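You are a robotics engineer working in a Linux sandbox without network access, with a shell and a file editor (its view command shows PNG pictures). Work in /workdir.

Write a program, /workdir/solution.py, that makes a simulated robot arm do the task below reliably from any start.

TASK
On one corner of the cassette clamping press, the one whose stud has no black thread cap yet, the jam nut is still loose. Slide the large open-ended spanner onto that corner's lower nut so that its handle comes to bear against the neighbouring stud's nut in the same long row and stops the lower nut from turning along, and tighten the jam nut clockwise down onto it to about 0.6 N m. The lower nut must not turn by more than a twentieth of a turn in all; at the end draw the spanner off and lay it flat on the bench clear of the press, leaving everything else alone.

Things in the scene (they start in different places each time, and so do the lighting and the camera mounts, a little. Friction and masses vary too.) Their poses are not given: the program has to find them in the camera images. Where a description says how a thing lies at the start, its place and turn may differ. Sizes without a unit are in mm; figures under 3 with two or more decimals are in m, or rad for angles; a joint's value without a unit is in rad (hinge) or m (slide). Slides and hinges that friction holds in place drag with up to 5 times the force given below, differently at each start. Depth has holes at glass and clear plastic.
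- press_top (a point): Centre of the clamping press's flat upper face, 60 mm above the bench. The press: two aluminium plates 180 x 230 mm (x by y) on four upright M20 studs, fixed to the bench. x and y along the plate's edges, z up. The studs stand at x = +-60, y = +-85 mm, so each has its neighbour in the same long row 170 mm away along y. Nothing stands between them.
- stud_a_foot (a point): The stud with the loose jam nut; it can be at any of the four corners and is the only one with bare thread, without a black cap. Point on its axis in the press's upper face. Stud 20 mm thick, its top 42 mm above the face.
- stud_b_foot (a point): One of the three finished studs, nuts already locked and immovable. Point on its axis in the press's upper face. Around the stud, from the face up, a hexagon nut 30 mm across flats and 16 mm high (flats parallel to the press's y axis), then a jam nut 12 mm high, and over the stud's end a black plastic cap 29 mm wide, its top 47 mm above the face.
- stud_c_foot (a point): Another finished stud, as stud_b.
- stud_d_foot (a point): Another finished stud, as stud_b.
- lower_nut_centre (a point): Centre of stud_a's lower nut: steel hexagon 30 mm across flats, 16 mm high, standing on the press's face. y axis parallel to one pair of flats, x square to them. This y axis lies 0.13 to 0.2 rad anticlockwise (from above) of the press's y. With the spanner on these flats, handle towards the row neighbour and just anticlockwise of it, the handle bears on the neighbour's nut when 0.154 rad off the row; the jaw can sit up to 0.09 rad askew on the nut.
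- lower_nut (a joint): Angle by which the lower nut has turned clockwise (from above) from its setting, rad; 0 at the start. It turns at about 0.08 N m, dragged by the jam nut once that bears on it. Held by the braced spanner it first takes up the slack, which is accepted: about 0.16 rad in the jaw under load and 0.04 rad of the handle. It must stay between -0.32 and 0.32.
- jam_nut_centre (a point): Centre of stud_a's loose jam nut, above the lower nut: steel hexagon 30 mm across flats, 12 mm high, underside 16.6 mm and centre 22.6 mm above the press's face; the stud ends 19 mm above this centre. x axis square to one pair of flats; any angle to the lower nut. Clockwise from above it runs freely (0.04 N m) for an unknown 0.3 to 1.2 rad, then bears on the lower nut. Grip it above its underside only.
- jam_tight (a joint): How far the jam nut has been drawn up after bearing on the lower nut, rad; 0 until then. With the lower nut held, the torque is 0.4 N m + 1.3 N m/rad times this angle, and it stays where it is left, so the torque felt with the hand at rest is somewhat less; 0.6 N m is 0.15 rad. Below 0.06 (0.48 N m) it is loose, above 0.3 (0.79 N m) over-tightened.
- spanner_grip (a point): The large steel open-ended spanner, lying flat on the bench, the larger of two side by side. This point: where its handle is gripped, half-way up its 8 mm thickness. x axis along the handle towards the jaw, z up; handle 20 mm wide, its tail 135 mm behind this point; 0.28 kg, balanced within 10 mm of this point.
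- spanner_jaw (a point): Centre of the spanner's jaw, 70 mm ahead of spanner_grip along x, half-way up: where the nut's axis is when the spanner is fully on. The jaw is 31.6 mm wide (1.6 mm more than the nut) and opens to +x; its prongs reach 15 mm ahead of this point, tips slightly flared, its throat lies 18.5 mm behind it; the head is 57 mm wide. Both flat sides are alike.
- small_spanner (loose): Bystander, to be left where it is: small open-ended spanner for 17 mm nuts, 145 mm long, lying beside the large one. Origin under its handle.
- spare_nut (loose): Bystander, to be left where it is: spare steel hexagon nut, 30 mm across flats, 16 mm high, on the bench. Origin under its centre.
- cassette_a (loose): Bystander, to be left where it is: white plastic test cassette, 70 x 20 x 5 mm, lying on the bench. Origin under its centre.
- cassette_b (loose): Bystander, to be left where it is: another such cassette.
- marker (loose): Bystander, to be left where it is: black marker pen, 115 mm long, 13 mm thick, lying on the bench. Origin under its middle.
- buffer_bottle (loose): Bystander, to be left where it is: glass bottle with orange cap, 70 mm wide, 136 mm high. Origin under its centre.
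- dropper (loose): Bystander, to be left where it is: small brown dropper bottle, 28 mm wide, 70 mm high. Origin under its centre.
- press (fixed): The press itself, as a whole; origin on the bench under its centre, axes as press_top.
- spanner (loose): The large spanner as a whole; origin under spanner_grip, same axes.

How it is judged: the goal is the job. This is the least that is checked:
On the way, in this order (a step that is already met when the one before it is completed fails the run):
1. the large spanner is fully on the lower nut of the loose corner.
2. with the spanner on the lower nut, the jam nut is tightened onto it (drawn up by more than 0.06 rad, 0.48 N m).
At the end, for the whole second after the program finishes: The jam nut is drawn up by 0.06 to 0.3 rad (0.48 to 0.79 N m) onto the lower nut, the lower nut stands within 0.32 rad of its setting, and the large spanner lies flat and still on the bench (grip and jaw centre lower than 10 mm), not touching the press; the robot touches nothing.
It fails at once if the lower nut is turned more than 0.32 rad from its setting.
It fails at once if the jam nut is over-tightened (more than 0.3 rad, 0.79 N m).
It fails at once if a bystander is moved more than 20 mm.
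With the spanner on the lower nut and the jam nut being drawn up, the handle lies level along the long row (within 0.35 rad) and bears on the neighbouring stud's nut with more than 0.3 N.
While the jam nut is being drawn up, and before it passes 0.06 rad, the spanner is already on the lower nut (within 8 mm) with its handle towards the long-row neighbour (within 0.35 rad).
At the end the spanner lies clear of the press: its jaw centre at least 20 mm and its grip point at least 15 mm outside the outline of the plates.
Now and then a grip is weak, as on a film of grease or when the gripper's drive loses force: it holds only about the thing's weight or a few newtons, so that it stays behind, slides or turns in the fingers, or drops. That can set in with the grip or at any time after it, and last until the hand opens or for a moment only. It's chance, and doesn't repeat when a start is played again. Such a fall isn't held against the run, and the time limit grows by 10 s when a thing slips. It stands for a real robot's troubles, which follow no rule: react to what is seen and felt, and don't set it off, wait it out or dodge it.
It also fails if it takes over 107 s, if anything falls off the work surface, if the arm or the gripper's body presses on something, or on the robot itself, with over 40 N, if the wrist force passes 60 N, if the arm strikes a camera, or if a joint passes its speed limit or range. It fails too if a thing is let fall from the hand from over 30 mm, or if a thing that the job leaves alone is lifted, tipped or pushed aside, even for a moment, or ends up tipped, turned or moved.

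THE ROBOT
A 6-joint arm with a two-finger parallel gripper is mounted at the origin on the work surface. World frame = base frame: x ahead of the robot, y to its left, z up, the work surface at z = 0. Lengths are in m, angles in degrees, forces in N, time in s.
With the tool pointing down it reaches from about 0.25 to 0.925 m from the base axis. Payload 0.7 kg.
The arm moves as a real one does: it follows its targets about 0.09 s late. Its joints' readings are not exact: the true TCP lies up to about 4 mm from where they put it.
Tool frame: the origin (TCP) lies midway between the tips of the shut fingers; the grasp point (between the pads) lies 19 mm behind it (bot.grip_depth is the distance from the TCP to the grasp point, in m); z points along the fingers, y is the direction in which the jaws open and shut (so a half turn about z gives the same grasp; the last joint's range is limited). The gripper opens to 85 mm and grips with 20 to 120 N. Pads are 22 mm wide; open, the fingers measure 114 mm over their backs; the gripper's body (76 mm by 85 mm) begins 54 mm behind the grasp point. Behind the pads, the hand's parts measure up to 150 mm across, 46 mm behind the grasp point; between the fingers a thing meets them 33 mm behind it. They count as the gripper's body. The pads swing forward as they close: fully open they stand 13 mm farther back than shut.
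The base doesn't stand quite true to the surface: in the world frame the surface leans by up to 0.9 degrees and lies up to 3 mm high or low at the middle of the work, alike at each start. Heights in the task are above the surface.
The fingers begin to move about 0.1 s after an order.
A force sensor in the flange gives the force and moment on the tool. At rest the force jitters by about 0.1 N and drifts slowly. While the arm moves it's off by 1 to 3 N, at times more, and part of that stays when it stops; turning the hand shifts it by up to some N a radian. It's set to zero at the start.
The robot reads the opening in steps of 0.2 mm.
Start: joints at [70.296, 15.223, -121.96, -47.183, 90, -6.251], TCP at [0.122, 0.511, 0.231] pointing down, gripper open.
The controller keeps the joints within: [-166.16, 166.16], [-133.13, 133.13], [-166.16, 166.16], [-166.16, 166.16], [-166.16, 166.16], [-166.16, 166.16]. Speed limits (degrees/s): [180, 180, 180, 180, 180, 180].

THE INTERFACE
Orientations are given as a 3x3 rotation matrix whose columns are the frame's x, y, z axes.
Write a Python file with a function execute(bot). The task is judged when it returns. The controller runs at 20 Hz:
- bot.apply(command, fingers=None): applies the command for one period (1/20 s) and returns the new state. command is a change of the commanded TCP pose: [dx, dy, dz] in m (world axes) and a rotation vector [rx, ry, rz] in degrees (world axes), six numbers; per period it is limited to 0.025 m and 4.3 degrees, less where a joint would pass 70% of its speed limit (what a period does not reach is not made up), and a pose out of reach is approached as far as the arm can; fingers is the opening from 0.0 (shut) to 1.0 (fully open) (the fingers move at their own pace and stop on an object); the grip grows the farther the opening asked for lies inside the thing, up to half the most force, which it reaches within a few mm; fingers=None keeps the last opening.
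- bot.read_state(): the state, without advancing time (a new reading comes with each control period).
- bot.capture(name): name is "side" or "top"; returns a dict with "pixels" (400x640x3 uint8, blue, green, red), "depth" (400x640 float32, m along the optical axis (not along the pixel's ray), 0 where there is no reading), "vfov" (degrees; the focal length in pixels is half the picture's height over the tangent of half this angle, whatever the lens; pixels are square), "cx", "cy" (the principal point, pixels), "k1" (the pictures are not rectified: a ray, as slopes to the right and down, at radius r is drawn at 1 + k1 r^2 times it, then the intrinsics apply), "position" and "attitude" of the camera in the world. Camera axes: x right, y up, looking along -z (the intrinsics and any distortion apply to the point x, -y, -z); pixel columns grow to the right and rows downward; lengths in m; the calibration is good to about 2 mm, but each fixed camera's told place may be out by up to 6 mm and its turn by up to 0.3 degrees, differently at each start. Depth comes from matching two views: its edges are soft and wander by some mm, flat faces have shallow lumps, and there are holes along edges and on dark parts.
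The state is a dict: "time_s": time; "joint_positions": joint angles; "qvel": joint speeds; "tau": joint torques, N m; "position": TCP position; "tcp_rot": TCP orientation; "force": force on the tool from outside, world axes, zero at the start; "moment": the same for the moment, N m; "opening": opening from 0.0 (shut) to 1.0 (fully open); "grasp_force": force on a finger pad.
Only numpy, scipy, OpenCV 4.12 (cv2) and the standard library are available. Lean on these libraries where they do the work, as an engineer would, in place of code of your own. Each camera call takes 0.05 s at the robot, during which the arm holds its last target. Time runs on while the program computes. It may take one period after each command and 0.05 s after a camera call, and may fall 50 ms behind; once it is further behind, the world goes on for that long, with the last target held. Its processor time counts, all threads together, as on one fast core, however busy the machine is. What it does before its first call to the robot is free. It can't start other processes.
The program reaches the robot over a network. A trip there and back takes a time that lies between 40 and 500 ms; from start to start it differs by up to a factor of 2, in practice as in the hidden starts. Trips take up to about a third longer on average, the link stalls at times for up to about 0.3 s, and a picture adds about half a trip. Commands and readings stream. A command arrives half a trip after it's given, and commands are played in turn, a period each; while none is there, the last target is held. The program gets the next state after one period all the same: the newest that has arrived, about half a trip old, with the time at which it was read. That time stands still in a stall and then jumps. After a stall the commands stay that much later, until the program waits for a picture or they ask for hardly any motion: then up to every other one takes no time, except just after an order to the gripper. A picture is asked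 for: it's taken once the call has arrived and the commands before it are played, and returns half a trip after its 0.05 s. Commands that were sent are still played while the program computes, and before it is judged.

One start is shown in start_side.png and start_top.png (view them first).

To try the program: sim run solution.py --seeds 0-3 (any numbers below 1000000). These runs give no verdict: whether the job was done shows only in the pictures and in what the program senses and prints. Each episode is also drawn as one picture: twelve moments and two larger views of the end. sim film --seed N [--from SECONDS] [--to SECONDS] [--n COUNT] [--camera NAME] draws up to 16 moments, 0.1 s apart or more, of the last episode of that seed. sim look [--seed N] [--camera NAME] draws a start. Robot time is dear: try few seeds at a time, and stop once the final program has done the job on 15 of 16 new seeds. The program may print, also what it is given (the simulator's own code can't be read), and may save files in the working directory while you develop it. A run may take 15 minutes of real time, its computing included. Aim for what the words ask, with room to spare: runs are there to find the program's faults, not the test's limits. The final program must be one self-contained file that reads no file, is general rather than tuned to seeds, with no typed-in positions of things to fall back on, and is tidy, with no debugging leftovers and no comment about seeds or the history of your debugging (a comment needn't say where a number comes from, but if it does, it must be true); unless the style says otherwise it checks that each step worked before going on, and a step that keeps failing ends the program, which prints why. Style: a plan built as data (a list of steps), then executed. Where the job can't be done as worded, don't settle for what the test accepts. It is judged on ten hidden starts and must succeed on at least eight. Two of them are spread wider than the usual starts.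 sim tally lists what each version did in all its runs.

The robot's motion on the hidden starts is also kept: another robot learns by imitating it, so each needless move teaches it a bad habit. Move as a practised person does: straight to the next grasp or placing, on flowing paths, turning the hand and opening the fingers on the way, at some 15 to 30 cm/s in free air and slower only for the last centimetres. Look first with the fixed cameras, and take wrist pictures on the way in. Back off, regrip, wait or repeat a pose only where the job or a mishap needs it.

View /workdir/start_side.png

View /workdir/start_top.png

```bash
cd /workdir; ls -la; sim --help; sim run --help; sim film --help; sim look --help; nproc; python3 -V
```

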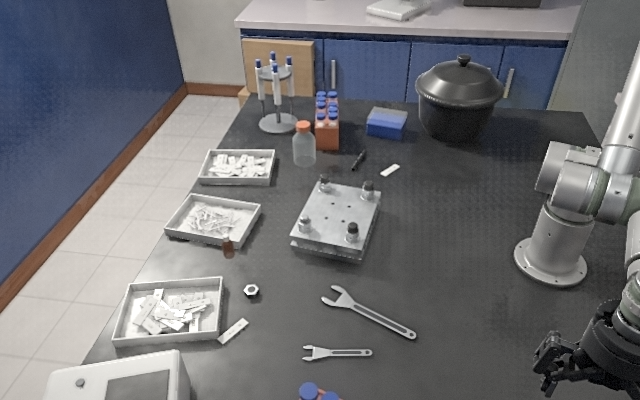

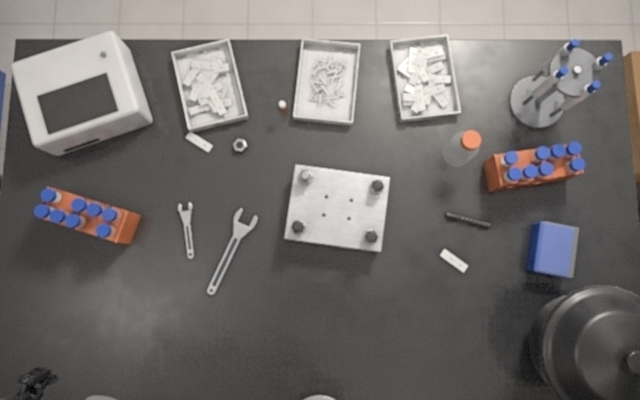

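```text
total 672
drwxr-xr-x  3 agent agent   4096 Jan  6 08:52 .
drwxr-xr-x 23 root  root    4096 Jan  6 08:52 ..
drwxr-xr-x  2 agent agent   4096 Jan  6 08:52 pics
-rw-r--r--  1 agent agent 352489 Jan  1  1970 start_side.png
-rw-r--r--  1 agent agent 317955 Jan  1  1970 start_top.png
usage: sim [-h] {run,look,film,tally} ...

positional arguments:
  {run,look,film,tally}

options:
  -h, --help            show this help message and exit
usage: sim run [-h] [--seeds SEEDS] [--film] program

positional arguments:
  program

options:
  -h, --help     show this help message and exit
  --seeds SEEDS
  --film
usage: sim film [-h] [--seed SEED] [--from START] [--to STOP] [--n N]
                [--camera CAMERA]

options:
  -h, --help       show this help message and exit
  --seed SEED
  --from START
  --to STOP
  --n N
  --camera CAMERA
usage: sim look [-h] [--seed SEED] [--camera CAMERA]

options:
  -h, --help       show this help message and exit
  --seed SEED
  --camera CAMERA
4
Python 3.13.15
```

```bash
cd /workdir; mkdir -p data; cat > cap.py <<'E'
import pickle, time, os, numpy as np
def execute(bot):
    s=bot.read_state()
    d={'s':s}
    for k in range(3):
        for n in ('top','side'):
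            d[n+str(k)]=bot.capture(n)
    print(bot.read_state(), bot.grip_depth, [a for a in dir(bot) if a[0]!='_'])
    for n in ('top0','side0'): print({k:v for k,v in d[n].items() if k not in('pixels','depth')})
    i=len(os.listdir('data'))
    pickle.dump(d,open('data/c%d_%d.pkl'%(i,int(abs(d['top0']['position'][0])*1e6)),'wb'))
E
time sim run cap.py --seeds 0-3; ls data pics
```

```text
seed 0: ran (3.17 s)
  peaks (forces smoothed over 0.04 s; joint_speed as a share of its limit): {'wrist_N': 0.02, 'joint_speed': 0.0}
  printed:
    {'time_s': 1.7833, 'joint_positions': array([  70.29590309,   15.25289911, -121.98652491,  -47.16236879,
             89.99999271,   -6.25096723]), 'qvel': array([ 0.03504727,  0.13011118, -0.04794016,  0.06938187,  0.0382951 ,
            0.28379782]), 'tau': array([ 2.12502440e-01, -2.43877776e+01,  9.12255265e+00, -2.54328172e+00,
            1.01639223e-02, -4.23911435e-03]), 'position': array([0.12203639, 0.51029002, 0.23078772]), 'tcp_rot': array([[ 2.32649544e-01,  9.72560530e-01, -4.53318971e-04],
           [ 9.72559717e-01, -2.32649940e-01, -1.26616314e-03],
           [-1.33688493e-03, -1.46307492e-04, -9.99999096e-01]]), 'force': array([-0.4376472 , -0.0221913 , -0.21944224]), 'moment': array([ 0.0012592 , -0.00269724, -0.00563793]), 'grasp_force': 0.0, 'opening': 1.0003747072599531} 0.0187 ['PlanningError', 'apply', 'capture', 'grip_depth', 'read_state']
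    {'vfov': 44.440394570888806, 'cx': 322.87520217786613, 'cy': 197.9996705605891, 'k1': 0.0016913730949940948, 'position': array([ 0.35979424, -0.02847758,  1.20058121]), 'attitude': array([[-0.00731439,  0.9866706 , -0.16256577],
           [-0.99997027, -0.00761425, -0.00122157],
           [-0.0024431 ,  0.162552  ,  0.98669695]])}
    {'vfov': 46.469064476442284, 'cx': 321.0836041104944, 'cy': 202.13111293202067, 'k1': 0.02587239321852174, 'position': array([0.38561421, 0.86236061, 0.7987133 ]), 'attitude': array([[-0.98365864,  0.11482018, -0.13867951],
           [-0.180028  , -0.61713822,  0.76598325],
           [ 0.00236591,  0.77843224,  0.62772419]])}
seed 1: ran (2.59 s)
  peaks (forces smoothed over 0.04 s; joint_speed as a share of its limit): {'wrist_N': 0.02, 'joint_speed': 0.0}
  printed:
    {'time_s': 1.2417, 'joint_positions': array([  70.29560902,   15.25277812, -121.98654604,  -47.16227352,
             90.00009066,   -6.25102287]), 'qvel': array([-0.19342437,  0.12226897, -0.08749392, -0.07435905, -0.0483279 ,
            0.01672152]), 'tau': array([  0.21987778, -24.38227611,   9.11388911,  -2.47841595,
             0.0336845 ,   0.02461531]), 'position': array([0.1220385 , 0.51028906, 0.23078839]), 'tcp_rot': array([[ 2.32653591e-01,  9.72559561e-01, -4.54908066e-04],
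           [ 9.72558749e-01, -2.32653989e-01, -1.26550907e-03],
           [-1.33661912e-03, -1.47999590e-04, -9.99999096e-01]]), 'force': array([0.06210525, 0.0240908 , 0.13118046]), 'moment': array([-0.00113598, -0.00652451, -0.00641164]), 'grasp_force': 0.0, 'opening': 1.0003747072599531} 0.0187 ['PlanningError', 'apply', 'capture', 'grip_depth', 'read_state']
    {'vfov': 44.440394570888806, 'cx': 322.87520217786613, 'cy': 197.9996705605891, 'k1': 0.0016913730949940948, 'position': array([ 0.34201554, -0.01799275,  1.22145522]), 'attitude': array([[-0.0198629 ,  0.98502605, -0.17125754],
           [-0.99976751, -0.02100612, -0.00486572],
           [-0.00839032,  0.17112107,  0.98521428]])}
    {'vfov': 46.469064476442284, 'cx': 321.0836041104944, 'cy': 202.13111293202067, 'k1': 0.02587239321852174, 'position': array([0.38499306, 0.87662909, 0.81318461]), 'attitude': array([[-0.98828958,  0.07149911, -0.13480198],
           [-0.14951535, -0.63020091,  0.76190024],
           [-0.03047715,  0.77313304,  0.63351121]])}
seed 2: ran (2.73 s)
  peaks (forces smoothed over 0.04 s; joint_speed as a share of its limit): {'wrist_N': 0.02, 'joint_speed': 0.0}
  printed:
    {'time_s': 1.375, 'joint_positions': array([  70.29576645,   15.25306854, -121.98654768,  -47.16225272,
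             89.99997502,   -6.25097374]), 'qvel': array([-0.03368181, -0.02089261,  0.00919869,  0.0717493 , -0.00774432,
           -0.04083138]), 'tau': array([ 1.98351171e-01, -2.43258353e+01,  9.14984512e+00, -2.49528608e+00,
            2.83696476e-02,  2.31083909e-02]), 'position': array([0.12203744, 0.51028905, 0.23078568]), 'tcp_rot': array([[ 2.32651750e-01,  9.72560001e-01, -4.54845432e-04],
           [ 9.72559181e-01, -2.32652149e-01, -1.27133132e-03],
           [-1.34226676e-03, -1.46586645e-04, -9.99999088e-01]]), 'force': array([ 0.37372442, -0.08266426,  0.03544561]), 'moment': array([-0.0044144 , -0.00540311,  0.00024978]), 'grasp_force': 0.0, 'opening': 1.0003747072599531} 0.0187 ['PlanningError', 'apply', 'capture', 'grip_depth', 'read_state']
    {'vfov': 44.440394570888806, 'cx': 322.87520217786613, 'cy': 197.9996705605891, 'k1': 0.0016913730949940948, 'position': array([ 3.53374465e-01, -1.06011121e-03,  1.22698368e+00]), 'attitude': array([[ 0.01412924,  0.98589898, -0.16674402],
           [-0.9996324 ,  0.01778676,  0.0204619 ],
           [ 0.0231392 ,  0.16639361,  0.98578788]])}
    {'vfov': 46.469064476442284, 'cx': 321.0836041104944, 'cy': 202.13111293202067, 'k1': 0.02587239321852174, 'position': array([0.38098378, 0.88046938, 0.83490721]), 'attitude': array([[-0.98258605,  0.10922769, -0.15031292],
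           [-0.18545862, -0.62612426,  0.75734636],
           [-0.01139137,  0.77203479,  0.63547818]])}
seed 3: ran (2.63 s)
  peaks (forces smoothed over 0.04 s; joint_speed as a share of its limit): {'wrist_N': 0.02, 'joint_speed': 0.0}
  printed:
    {'time_s': 1.2667, 'joint_positions': array([  70.29571502,   15.25302222, -121.98657012,  -47.16249178,
             89.99981942,   -6.25103668]), 'qvel': array([-0.13882549,  0.10770688,  0.00395729,  0.01965205,  0.04724318,
            0.21355383]), 'tau': array([ 2.02235642e-01, -2.43816430e+01,  9.12462674e+00, -2.51442820e+00,
           -1.56565722e-02, -1.04498000e-02]), 'position': array([0.12203869, 0.51028944, 0.23078664]), 'tcp_rot': array([[ 2.32651557e-01,  9.72560050e-01, -4.50742528e-04],
           [ 9.72559234e-01, -2.32651949e-01, -1.26792628e-03],
           [-1.33800058e-03, -1.43388784e-04, -9.99999095e-01]]), 'force': array([0.03994306, 0.29054893, 0.12957143]), 'moment': array([ 0.00086755, -0.00232546, -0.01207187]), 'grasp_force': 0.0, 'opening': 1.0003747072599531} 0.0187 ['PlanningError', 'apply', 'capture', 'grip_depth', 'read_state']
    {'vfov': 44.440394570888806, 'cx': 322.87520217786613, 'cy': 197.9996705605891, 'k1': 0.0016913730949940948, 'position': array([ 0.3663917 , -0.01786238,  1.2279931 ]), 'attitude': array([[ 0.02337789,  0.99034019, -0.13667398],
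           [-0.99966409,  0.02162699, -0.01428185],
           [-0.01118804,  0.13696195,  0.99051313]])}
    {'vfov': 46.469064476442284, 'cx': 321.0836041104944, 'cy': 202.13111293202067, 'k1': 0.02587239321852174, 'position': array([0.36515269, 0.8862124 , 0.79924259]), 'attitude': array([[-0.98478318,  0.10052329, -0.14176443],
           [-0.1736909 , -0.59649941,  0.78359424],
           [-0.00579293,  0.79629362,  0.60488256]])}
4 run
data:
c0_342015.pkl
c1_353374.pkl
c2_366391.pkl
c3_359794.pkl

pics:

real	0m8.979s
user	0m0.027s
sys	0m0.011s
```

```bash
cd /workdir; cat > cap.py <<'E'
import pickle, time, os, numpy as np
def execute(bot):
    s=bot.read_state()
    d={'s':s}
    for k in range(2):
        for n in ('top','side'):
            d[n+str(k)]=bot.capture(n)
    k=int(abs(d['top0']['position'][0])*1e6)
    print(k)
    pickle.dump(d,open('data/k%d.pkl'%k,'wb'))
E
sim run cap.py --seeds 4-19 > cap.log; python3 - <<'E'
import re,os
t=open('cap.log').read()
for s,k in re.findall(r'seed (\d+): ran.*?printed:\s+(\d+)',t,re.S): os.rename(f'data/k{k}.pkl',f'data/s{s}.pkl')
for s,f in enumerate(['c3_359794','c0_342015','c1_353374','c2_366391']): os.rename(f'data/{f}.pkl',f'data/s{s}.pkl')
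import pickle,cv2,numpy as np
ims=[]
for s in range(20):
    d=pickle.load(open(f'data/s{s}.pkl','rb'))
    ims.append(d['top0']['pixels'])
cv2.imwrite('pics/all.png',cv2.resize(np.vstack([np.hstack(ims[i*4:i*4+4]) for i in range(5)]),None,fx=.75,fy=.75,interpolation=cv2.INTER_AREA))
E
ls data; sim tally
```

View /workdir/pics/all.png

```text
s0.pkl
s1.pkl
s10.pkl
s11.pkl
s12.pkl
s13.pkl
s14.pkl
s15.pkl
s16.pkl
s17.pkl
s18.pkl
s19.pkl
s2.pkl
s3.pkl
s4.pkl
s5.pkl
s6.pkl
s7.pkl
s8.pkl
s9.pkl
version 1, cap.py: 4 runs, on seeds 0-3; peak wrist force 0 N, highest fall 0 mm, largest shift of a thing to be left alone 0 mm
version 2, cap.py: 16 runs, on seeds 4-19; peak wrist force 0 N, highest fall 0 mm, largest shift of a thing to be left alone 0 mm
The program as it stands hasn't run.
```

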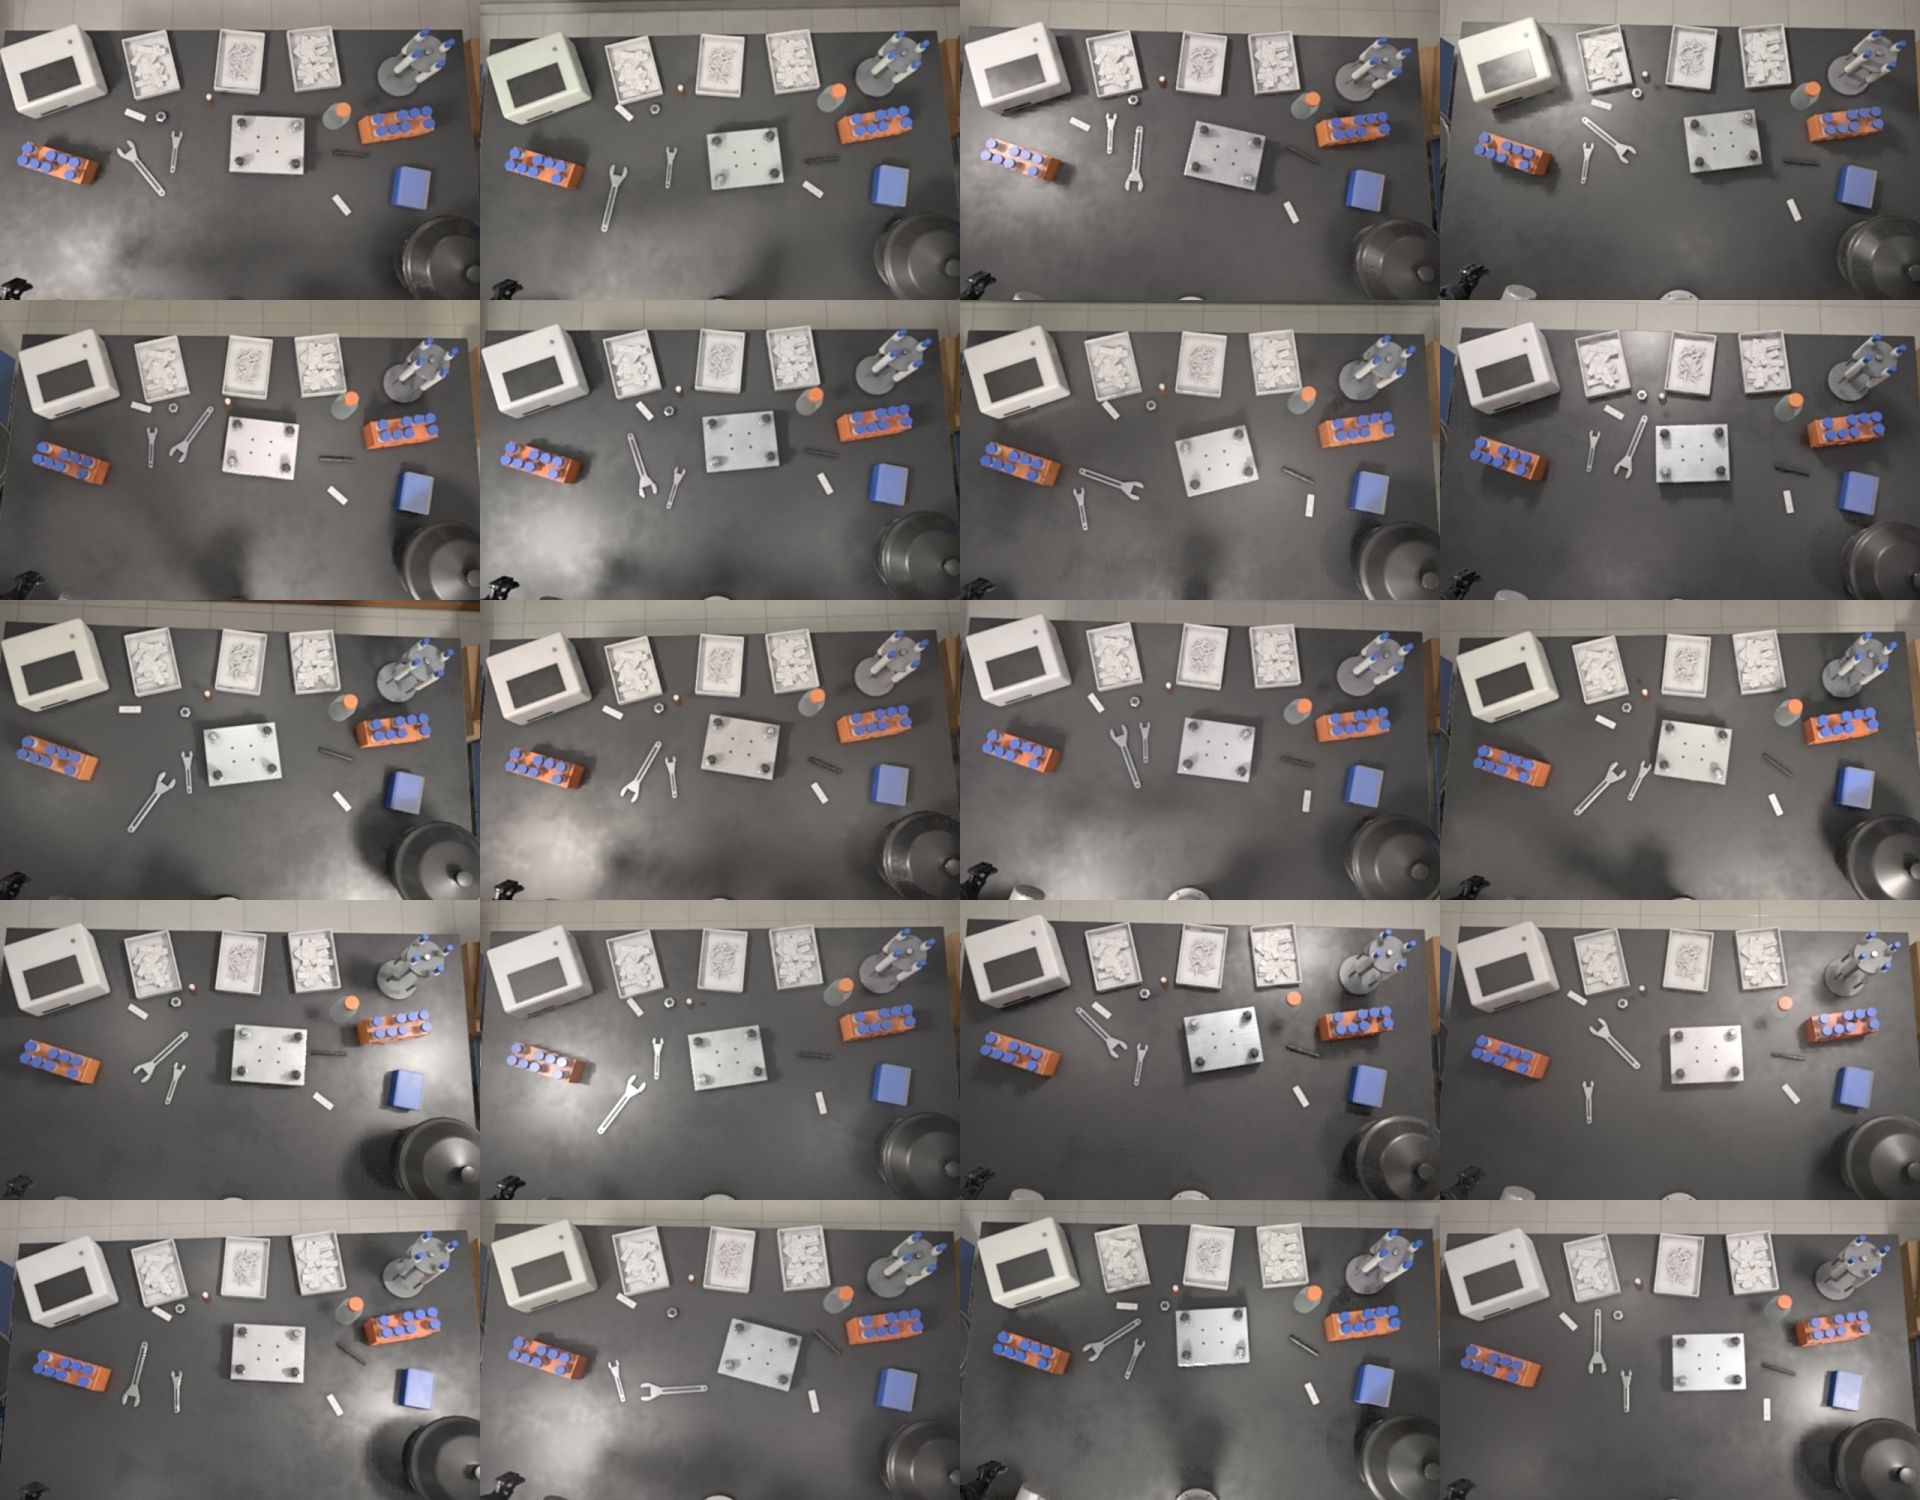

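```bash
cd /workdir; cat > geo.py <<'E'
import numpy as np, cv2, pickle
def load(s): return pickle.load(open(f'data/s{s}.pkl','rb'))
def foc(c): return 200/np.tan(np.radians(c['vfov'])/2)
def cloud(c):
    f=foc(c); v,u=np.mgrid[:400,:640]
    x=(u-c['cx'])/f; y=(v-c['cy'])/f
    a,b=x.copy(),y.copy()
    for _ in range(5):
        k=1+c['k1']*(a*a+b*b); a,b=x/k,y/k
    d=c['depth']
    P=np.stack([a*d,-b*d,-d],-1)@c['attitude'].T+c['position']
    P[d==0]=np.nan
    return P
def proj(c,P):
    q=(P-c['position'])@c['attitude']; a=q[...,0]/-q[...,2]; b=q[...,1]/q[...,2]
    k=1+c['k1']*(a*a+b*b); f=foc(c)
    return np.stack([c['cx']+f*a*k,c['cy']+f*b*k],-1)
E
python3 - <<'E'
from geo import *
rows=[]
for s in (0,5):
  d=load(s)
  for n in('top0','side0'):
    c=d[n];P=cloud(c)
    u,v=proj(c,np.array([.55,.12,0.03])).astype(int)
    sl=(slice(max(v-110,0),max(v-110,0)+220),slice(u-130,u+130))
    z=np.nan_to_num(P[...,2],nan=-1)
    zi=cv2.applyColorMap(np.clip((z+.015)/.13*255,0,255).astype(np.uint8),cv2.COLORMAP_TURBO); zi[z==-1]=0
    rows.append(np.hstack([cv2.resize(c['pixels'][sl],None,fx=3.5,fy=3.5,interpolation=cv2.INTER_CUBIC),cv2.resize(zi[sl],None,fx=3.5,fy=3.5,interpolation=cv2.INTER_NEAREST)]))
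cv2.imwrite('pics/a.png',np.vstack(rows[:2]));cv2.imwrite('pics/b.png',np.vstack(rows[2:]))
E
```

View /workdir/pics/a.png

View /workdir/pics/b.png

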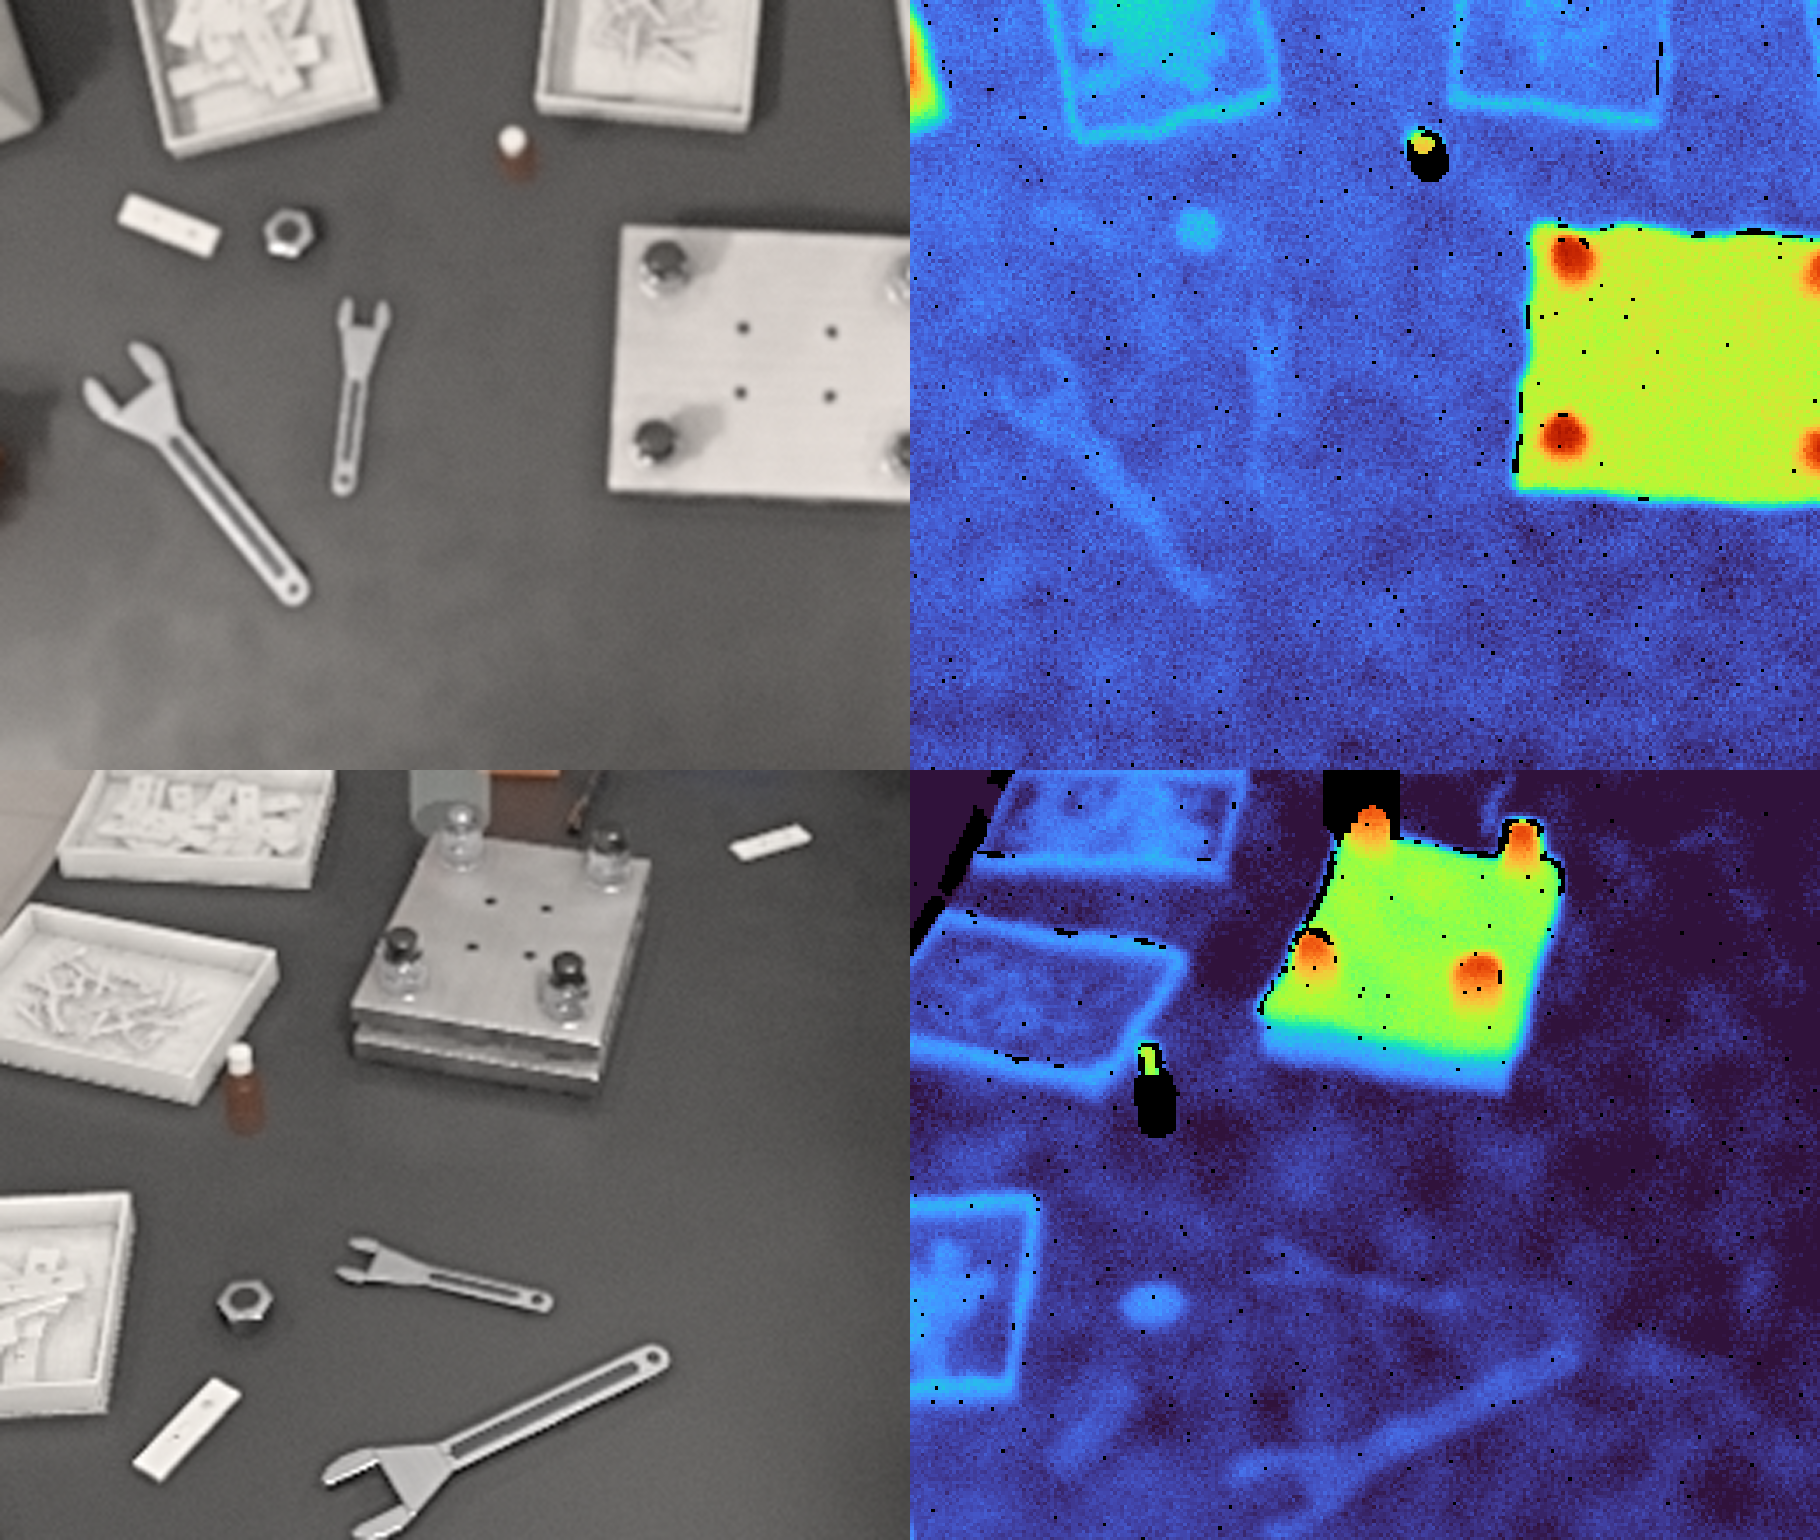

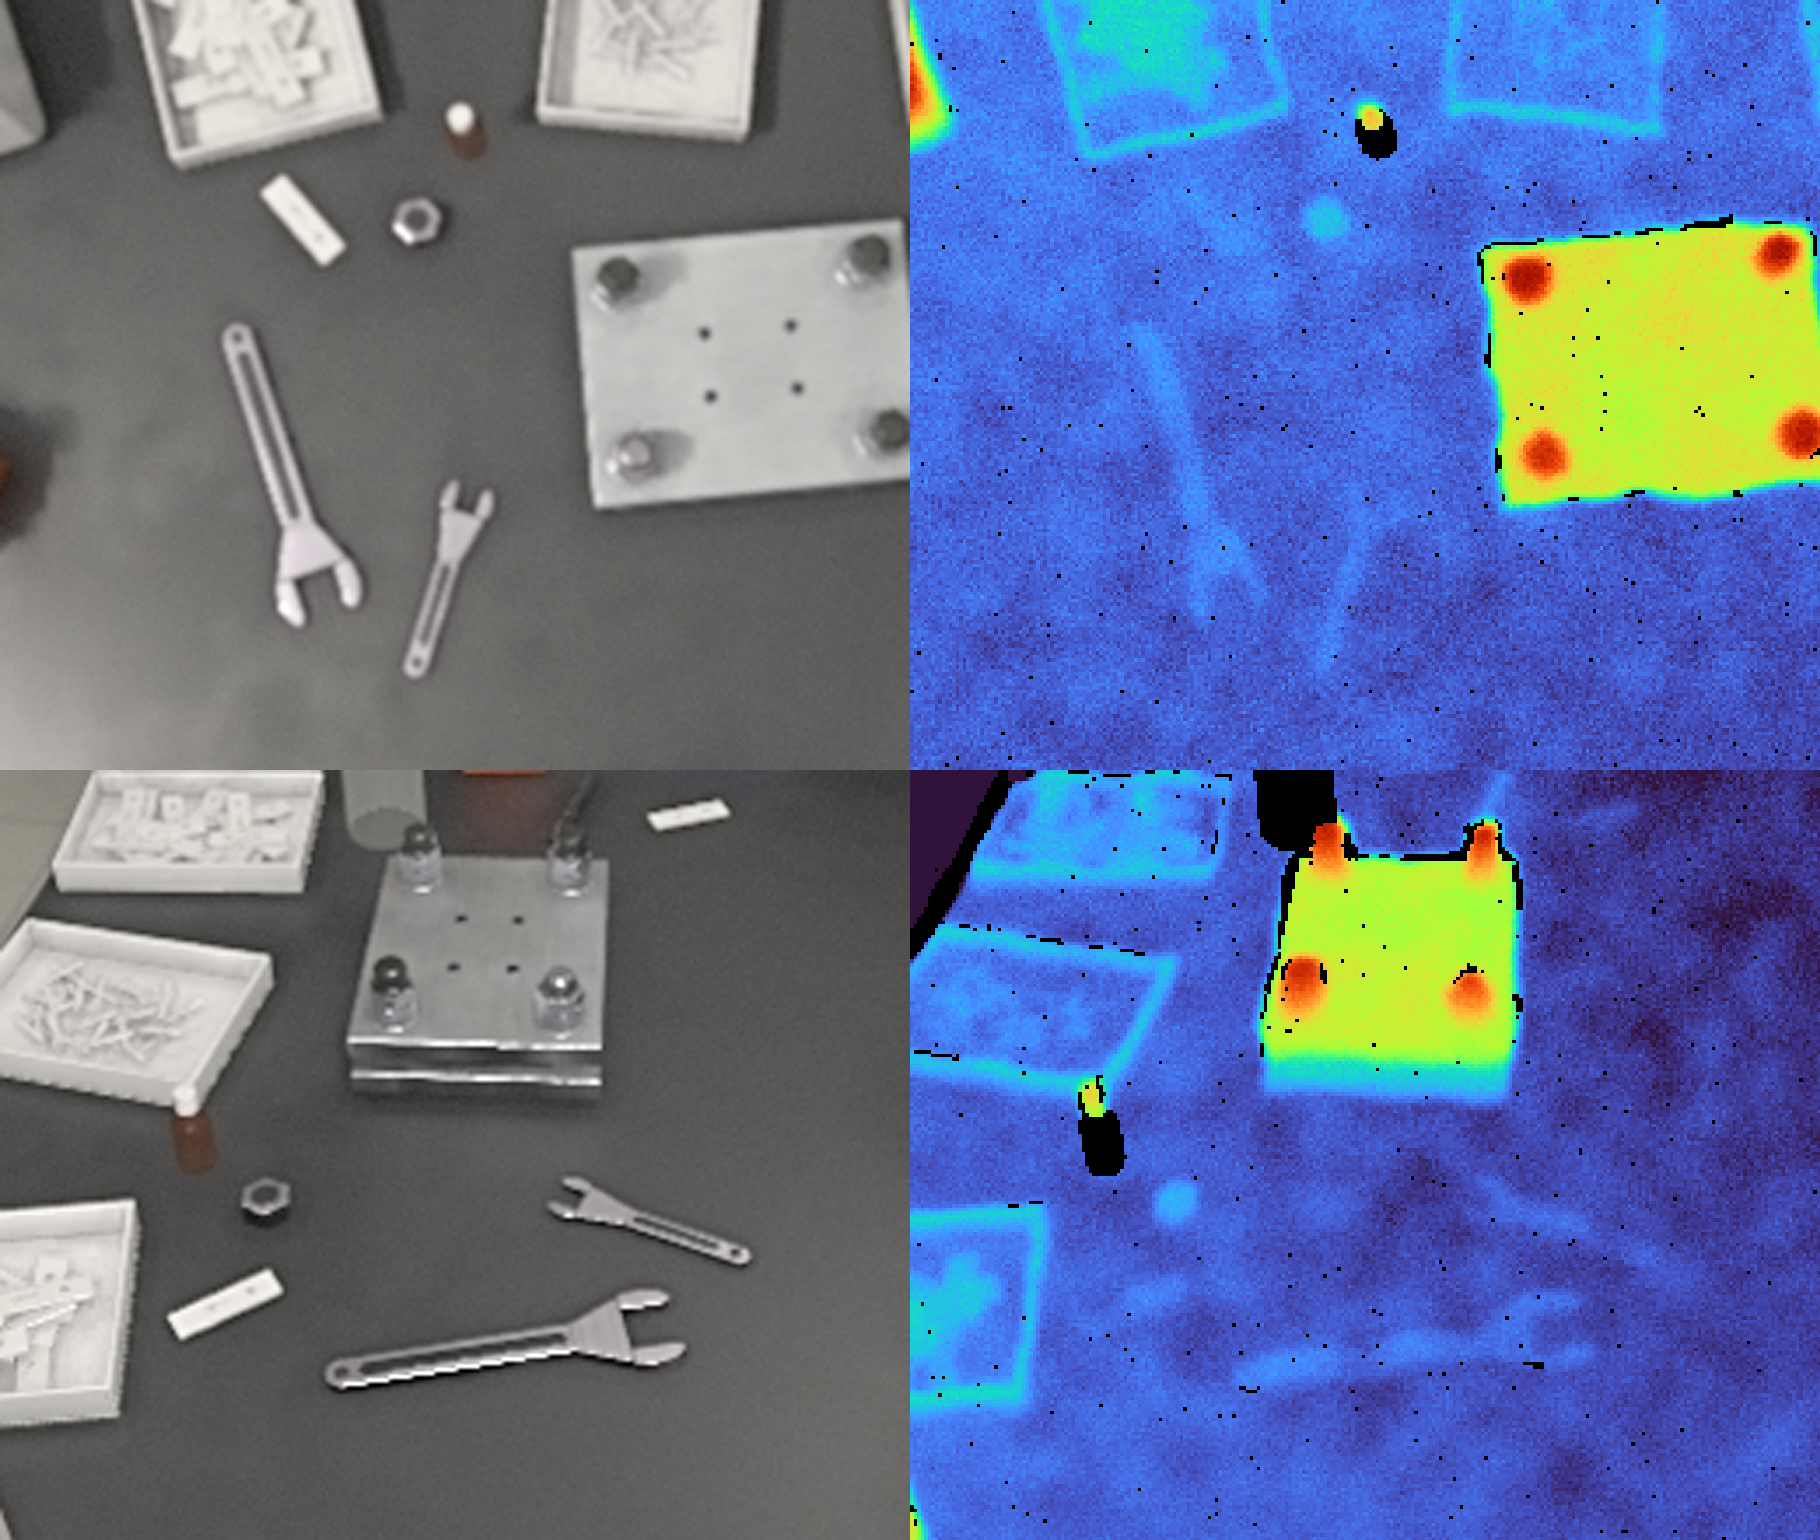

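```bash
cd /workdir; cat > an1.py <<'E'
from geo import *
np.set_printoptions(precision=2,suppress=True,linewidth=200)
def plane(P):
    Q=P.reshape(-1,3);Q=Q[np.isfinite(Q[:,0])]
    Q=Q[(Q[:,0]>.2)&(Q[:,0]<.75)&(abs(Q[:,1])<.45)&(abs(Q[:,2])<.03)]
    A=np.c_[Q[:,0]-.5,Q[:,1]-.1,np.ones(len(Q))]
    w=abs(Q[:,2]-np.median(Q[:,2]))<.012
    for t in(.008,.006,.005,.005):
        p=np.linalg.lstsq(A[w],Q[w,2],rcond=None)[0]; w=abs(A@p-Q[:,2])<t
    return p
R=[]
for s in range(20):
    d=load(s);r=[]
    for n in('top0','side0'):
        P=cloud(d[n]);p=plane(P)
        h=P[...,2]-(p[0]*(P[...,0]-.5)+p[1]*(P[...,1]-.1)+p[2])
        m=((abs(h-.06)<.008)&(abs(P[...,1])<.25)&(P[...,0]>.3)&(P[...,0]<.8)).astype(np.uint8)
        k,l,st,_=cv2.connectedComponentsWithStats(cv2.morphologyEx(m,cv2.MORPH_OPEN,np.ones((3,3))))
        m=l==1+np.argmax(st[1:,4])
        rc=cv2.minAreaRect((P[m][:,:2]*1000).astype(np.float32))
        r+=[np.degrees(p[0]),np.degrees(p[1]),p[2]*1e3,np.median(h[m])*1e3,*rc[0],(rc[2]+45)%90-45]
    R.append(r);print(s,np.array(r))
R=np.array(R);print(R.mean(0));print(R.std(0));print((R[:,4:7]-R[:,11:]).mean(0),(R[:,4:7]-R[:,11:]).std(0))
d=load(0);print(np.std((d['top0']['depth']-d['top1']['depth'])[250:300,200:400].clip(-.01,.01)),np.std(d['top0']['pixels'].astype(float)-d['top1']['pixels']))
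E
python3 an1.py
```

```text
0 [   0.8     0.32   -2.86   59.65  562.67 -105.04   -3.61    0.5     0.5   -11.11   60.09  554.93 -109.75   -3.44]
1 [  0.75   0.56  -1.34  59.97 512.24 -82.76   3.58   0.62   0.28  -8.58  60.04 515.42 -95.13   4.84]
2 [  1.     0.25   2.3   60.19 529.24 -99.49 -12.49   1.03   0.43  -4.83  60.22 532.29 -92.74 -12.64]
3 [   0.79    0.06    0.18   59.26  557.03 -127.99    9.07    0.86    0.03    2.96   59.8   553.71 -121.32    9.13]
4 [  0.71   0.27  -7.26  60.12 555.62 -66.2   -8.22   0.66   0.53  -6.14  59.71 557.36 -64.29  -7.63]
5 [  0.84   0.27  -0.27  59.35 560.03 -79.86   6.21   0.83   0.4   -3.99  59.3  563.96 -80.78   5.75]
6 [  0.8   -0.02   1.08  59.8  515.73 -73.08  13.79   0.94   0.29  -2.72  60.15 514.08 -69.82  13.5 ]
7 [  1.09   0.19  -5.97  59.86 530.61 -34.59   2.33   0.82   0.33  -4.92  60.24 534.43 -31.37   2.92]
8 [  0.76   0.24  -0.17  59.76 528.94 -34.89   7.74   0.64   0.17  -0.58  60.   525.76 -34.78   7.29]
9 [  0.86   0.25  -0.09  59.49 559.73 -78.38 -12.41   0.59   0.61 -11.85  59.51 557.53 -73.93  -9.16]
10 [  0.72   0.44  -3.89  59.81 524.24 -75.34  -6.22   0.61   0.54  -1.83  59.52 520.07 -66.95  -6.42]
11 [  0.68   0.21  -5.18  59.81 533.54 -39.69  -8.62   0.75   0.41   2.18  59.59 545.16 -37.86  -9.69]
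12 [   0.95    0.42   -1.74   60.27  527.02 -106.63   -2.83    0.83    0.23   -3.61   59.9   532.7  -108.67   -3.14]
13 [  1.03   0.29   5.85  59.61 515.37 -29.41   8.02   0.55   0.31   0.75  58.33 508.28 -27.23   8.87]
14 [  0.77   0.17  -3.51  60.4  557.21 -88.24   9.82   0.93   0.23  -3.49  59.94 561.34 -92.87  10.39]
15 [  0.68   0.37  -2.15  60.06 517.38 -77.67   2.97   0.68   0.37  -8.41  59.58 512.26 -79.91   1.7 ]
16 [  0.91   0.06  -2.11  59.61 540.62 -90.64  -4.06   1.02   0.34   1.62  58.69 546.04 -90.49  -2.89]
17 [   0.69    0.34   -3.71   59.68  518.62 -114.95  -15.08    0.81    0.26    6.05   60.21  520.05 -115.05  -14.92]
18 [  0.82   0.41 -13.6   60.55 569.94 -34.66   2.38   0.77   0.58  -8.41  60.26 566.01 -33.01   4.26]
19 [   0.83    0.38   -4.62   59.95  515.62 -109.74    0.39    0.91    0.26   -1.89   59.18  516.97 -112.04    1.73]
[  0.82   0.27  -2.45  59.86 536.57 -77.46  -0.36   0.77   0.35  -3.44  59.71 536.92 -76.9    0.02]
[ 0.12  0.14  3.91  0.33 18.86 28.98  8.12  0.15  0.15  4.67  0.51 19.13 29.9   8.01]
[-0.35 -0.56 -0.38] [4.82 4.59 1.03]
0.003536518 2.2459762484931813
```

```bash
cd /workdir; cat > an2.py <<'E'
from geo import *
from scipy.optimize import least_squares
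from scipy.ndimage import map_coordinates
import time
src=open('an1.py').read().split('R=[]')[0]; exec(src)
def ortho(c,p,h,X,Y):
    Z=p[0]*(X-.5)+p[1]*(Y-.1)+p[2]+h
    uv=proj(c,np.stack([X,Y,Z],-1)).astype(np.float32)
    return cv2.remap(cv2.cvtColor(c['pixels'],cv2.COLOR_BGR2GRAY).astype(np.float32),uv[...,0],uv[...,1],cv2.INTER_CUBIC)
half=[(-135,0),(-132,7),(-125,10),(22,10),(52,26),(68,28.5),(85,22),(85,17),(80,15.8),(51.5,15.8),(51.5,0)]
poly=np.array(half+[(x,-y) for x,y in half[::-1]])
res=3
acc=[];accp=[]
for s in range(20):
    c=load(s)['top0'];p=plane(cloud(c))
    X,Y=np.meshgrid(np.arange(.2,.85,res/1e3),np.arange(-.1,.6,res/1e3))
    g=ortho(c,p,.008,X,Y);best=(-1,)
    for a in np.radians(np.arange(0,360,4)):
        R=np.array([[np.cos(a),-np.sin(a)],[np.sin(a),np.cos(a)]])
        T=np.zeros((101,101),np.uint8);cv2.fillPoly(T,[((poly@R.T/res+50)*16).astype(np.int32)],255,cv2.LINE_AA,4)
        T=T.astype(np.float32);T=cv2.GaussianBlur(T,(0,0),.8)-cv2.GaussianBlur(T,(0,0),3)
        r=cv2.matchTemplate(g-cv2.GaussianBlur(g,(0,0),3),T,cv2.TM_CCORR);_,v,_,l=cv2.minMaxLoc(r)
        if v>best[0]:best=(v,X[0,l[0]+50],Y[l[1]+50,0],a)
    u,v=np.meshgrid(np.arange(-150,100,.25),np.arange(-40,40,.25))
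    T=np.zeros(u.shape,np.uint8);cv2.fillPoly(T,[((poly+[150,40])*4*16).astype(np.int32)],255,cv2.LINE_AA,4);T=cv2.GaussianBlur(T.astype(np.float32),(0,0),8)
    def samp(q,u,v): return ortho(c,p,.008,q[0]+(u*np.cos(q[2])-v*np.sin(q[2]))/1e3,q[1]+(u*np.sin(q[2])+v*np.cos(q[2]))/1e3)
    from scipy.optimize import minimize
    f=lambda q:-np.corrcoef(samp(q*[1e-3,1e-3,1e-2]+best[1:],u[::4,::4],v[::4,::4]).ravel(),T[::4,::4].ravel())[0,1]
    o=minimize(f,[0,0,0],method='Nelder-Mead',options=dict(initial_simplex=np.vstack([np.zeros(3),2*np.eye(3)])))
    q=o.x*[1e-3,1e-3,1e-2]+best[1:];print(s,q,o.fun)
    if o.fun<-.7: acc.append(samp(q,u,v))
A=np.mean(acc,0);A=cv2.resize(cv2.normalize(A,None,0,255,cv2.NORM_MINMAX).astype(np.uint8),None,fx=2,fy=2);B=cv2.cvtColor(A,cv2.COLOR_GRAY2BGR)
cv2.polylines(B,[((poly+[150,40])*8).astype(np.int32)],True,(0,0,255))
for x in range(-150,100,10): cv2.putText(B,str(x),((x+150)*8,20),0,.5,(0,255,0));cv2.line(B,((x+150)*8,0),((x+150)*8,640),(0,90,0))
cv2.imwrite('pics/a.png',B)
E
python3 an2.py
```

View /workdir/pics/a.png

```text
0 [0.51 0.31 0.7 ] -0.8505525041319785
1 [0.42 0.35 6.07] -0.8099897819043518
2 [0.5  0.19 3.09] -0.8214107803638776
3 [0.55 0.24 4.06] -0.779195437400619
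4 [0.59 0.17 2.55] -0.8496604952547894
5 [0.47 0.24 3.46] -0.7999486253347474
6 [0.44 0.25 4.38] -0.786713386191191
7 [0.54 0.17 2.8 ] -0.832075048651844
8 [0.39 0.25 5.7 ] -0.8009018187136767
9 [0.48 0.26 2.61] -0.7984979765780696
10 [0.52 0.23 0.39] -0.8447427549247019
11 [0.43 0.26 5.52] -0.8274364401162471
12 [0.51 0.26 2.33] -0.8352916587401744
13 [0.38 0.31 5.64] -0.8524228258897609
14 [0.57 0.31 3.96] -0.8170735589420286
15 [0.57 0.24 0.8 ] -0.8733303400141632
16 [0.47 0.35 2.91] -0.805320560840158
17 [0.4  0.19 1.65] -0.7704315354778765
18 [0.55 0.32 2.18] -0.829961438723381
19 [0.57 0.26 3.17] -0.8347328391270524
```

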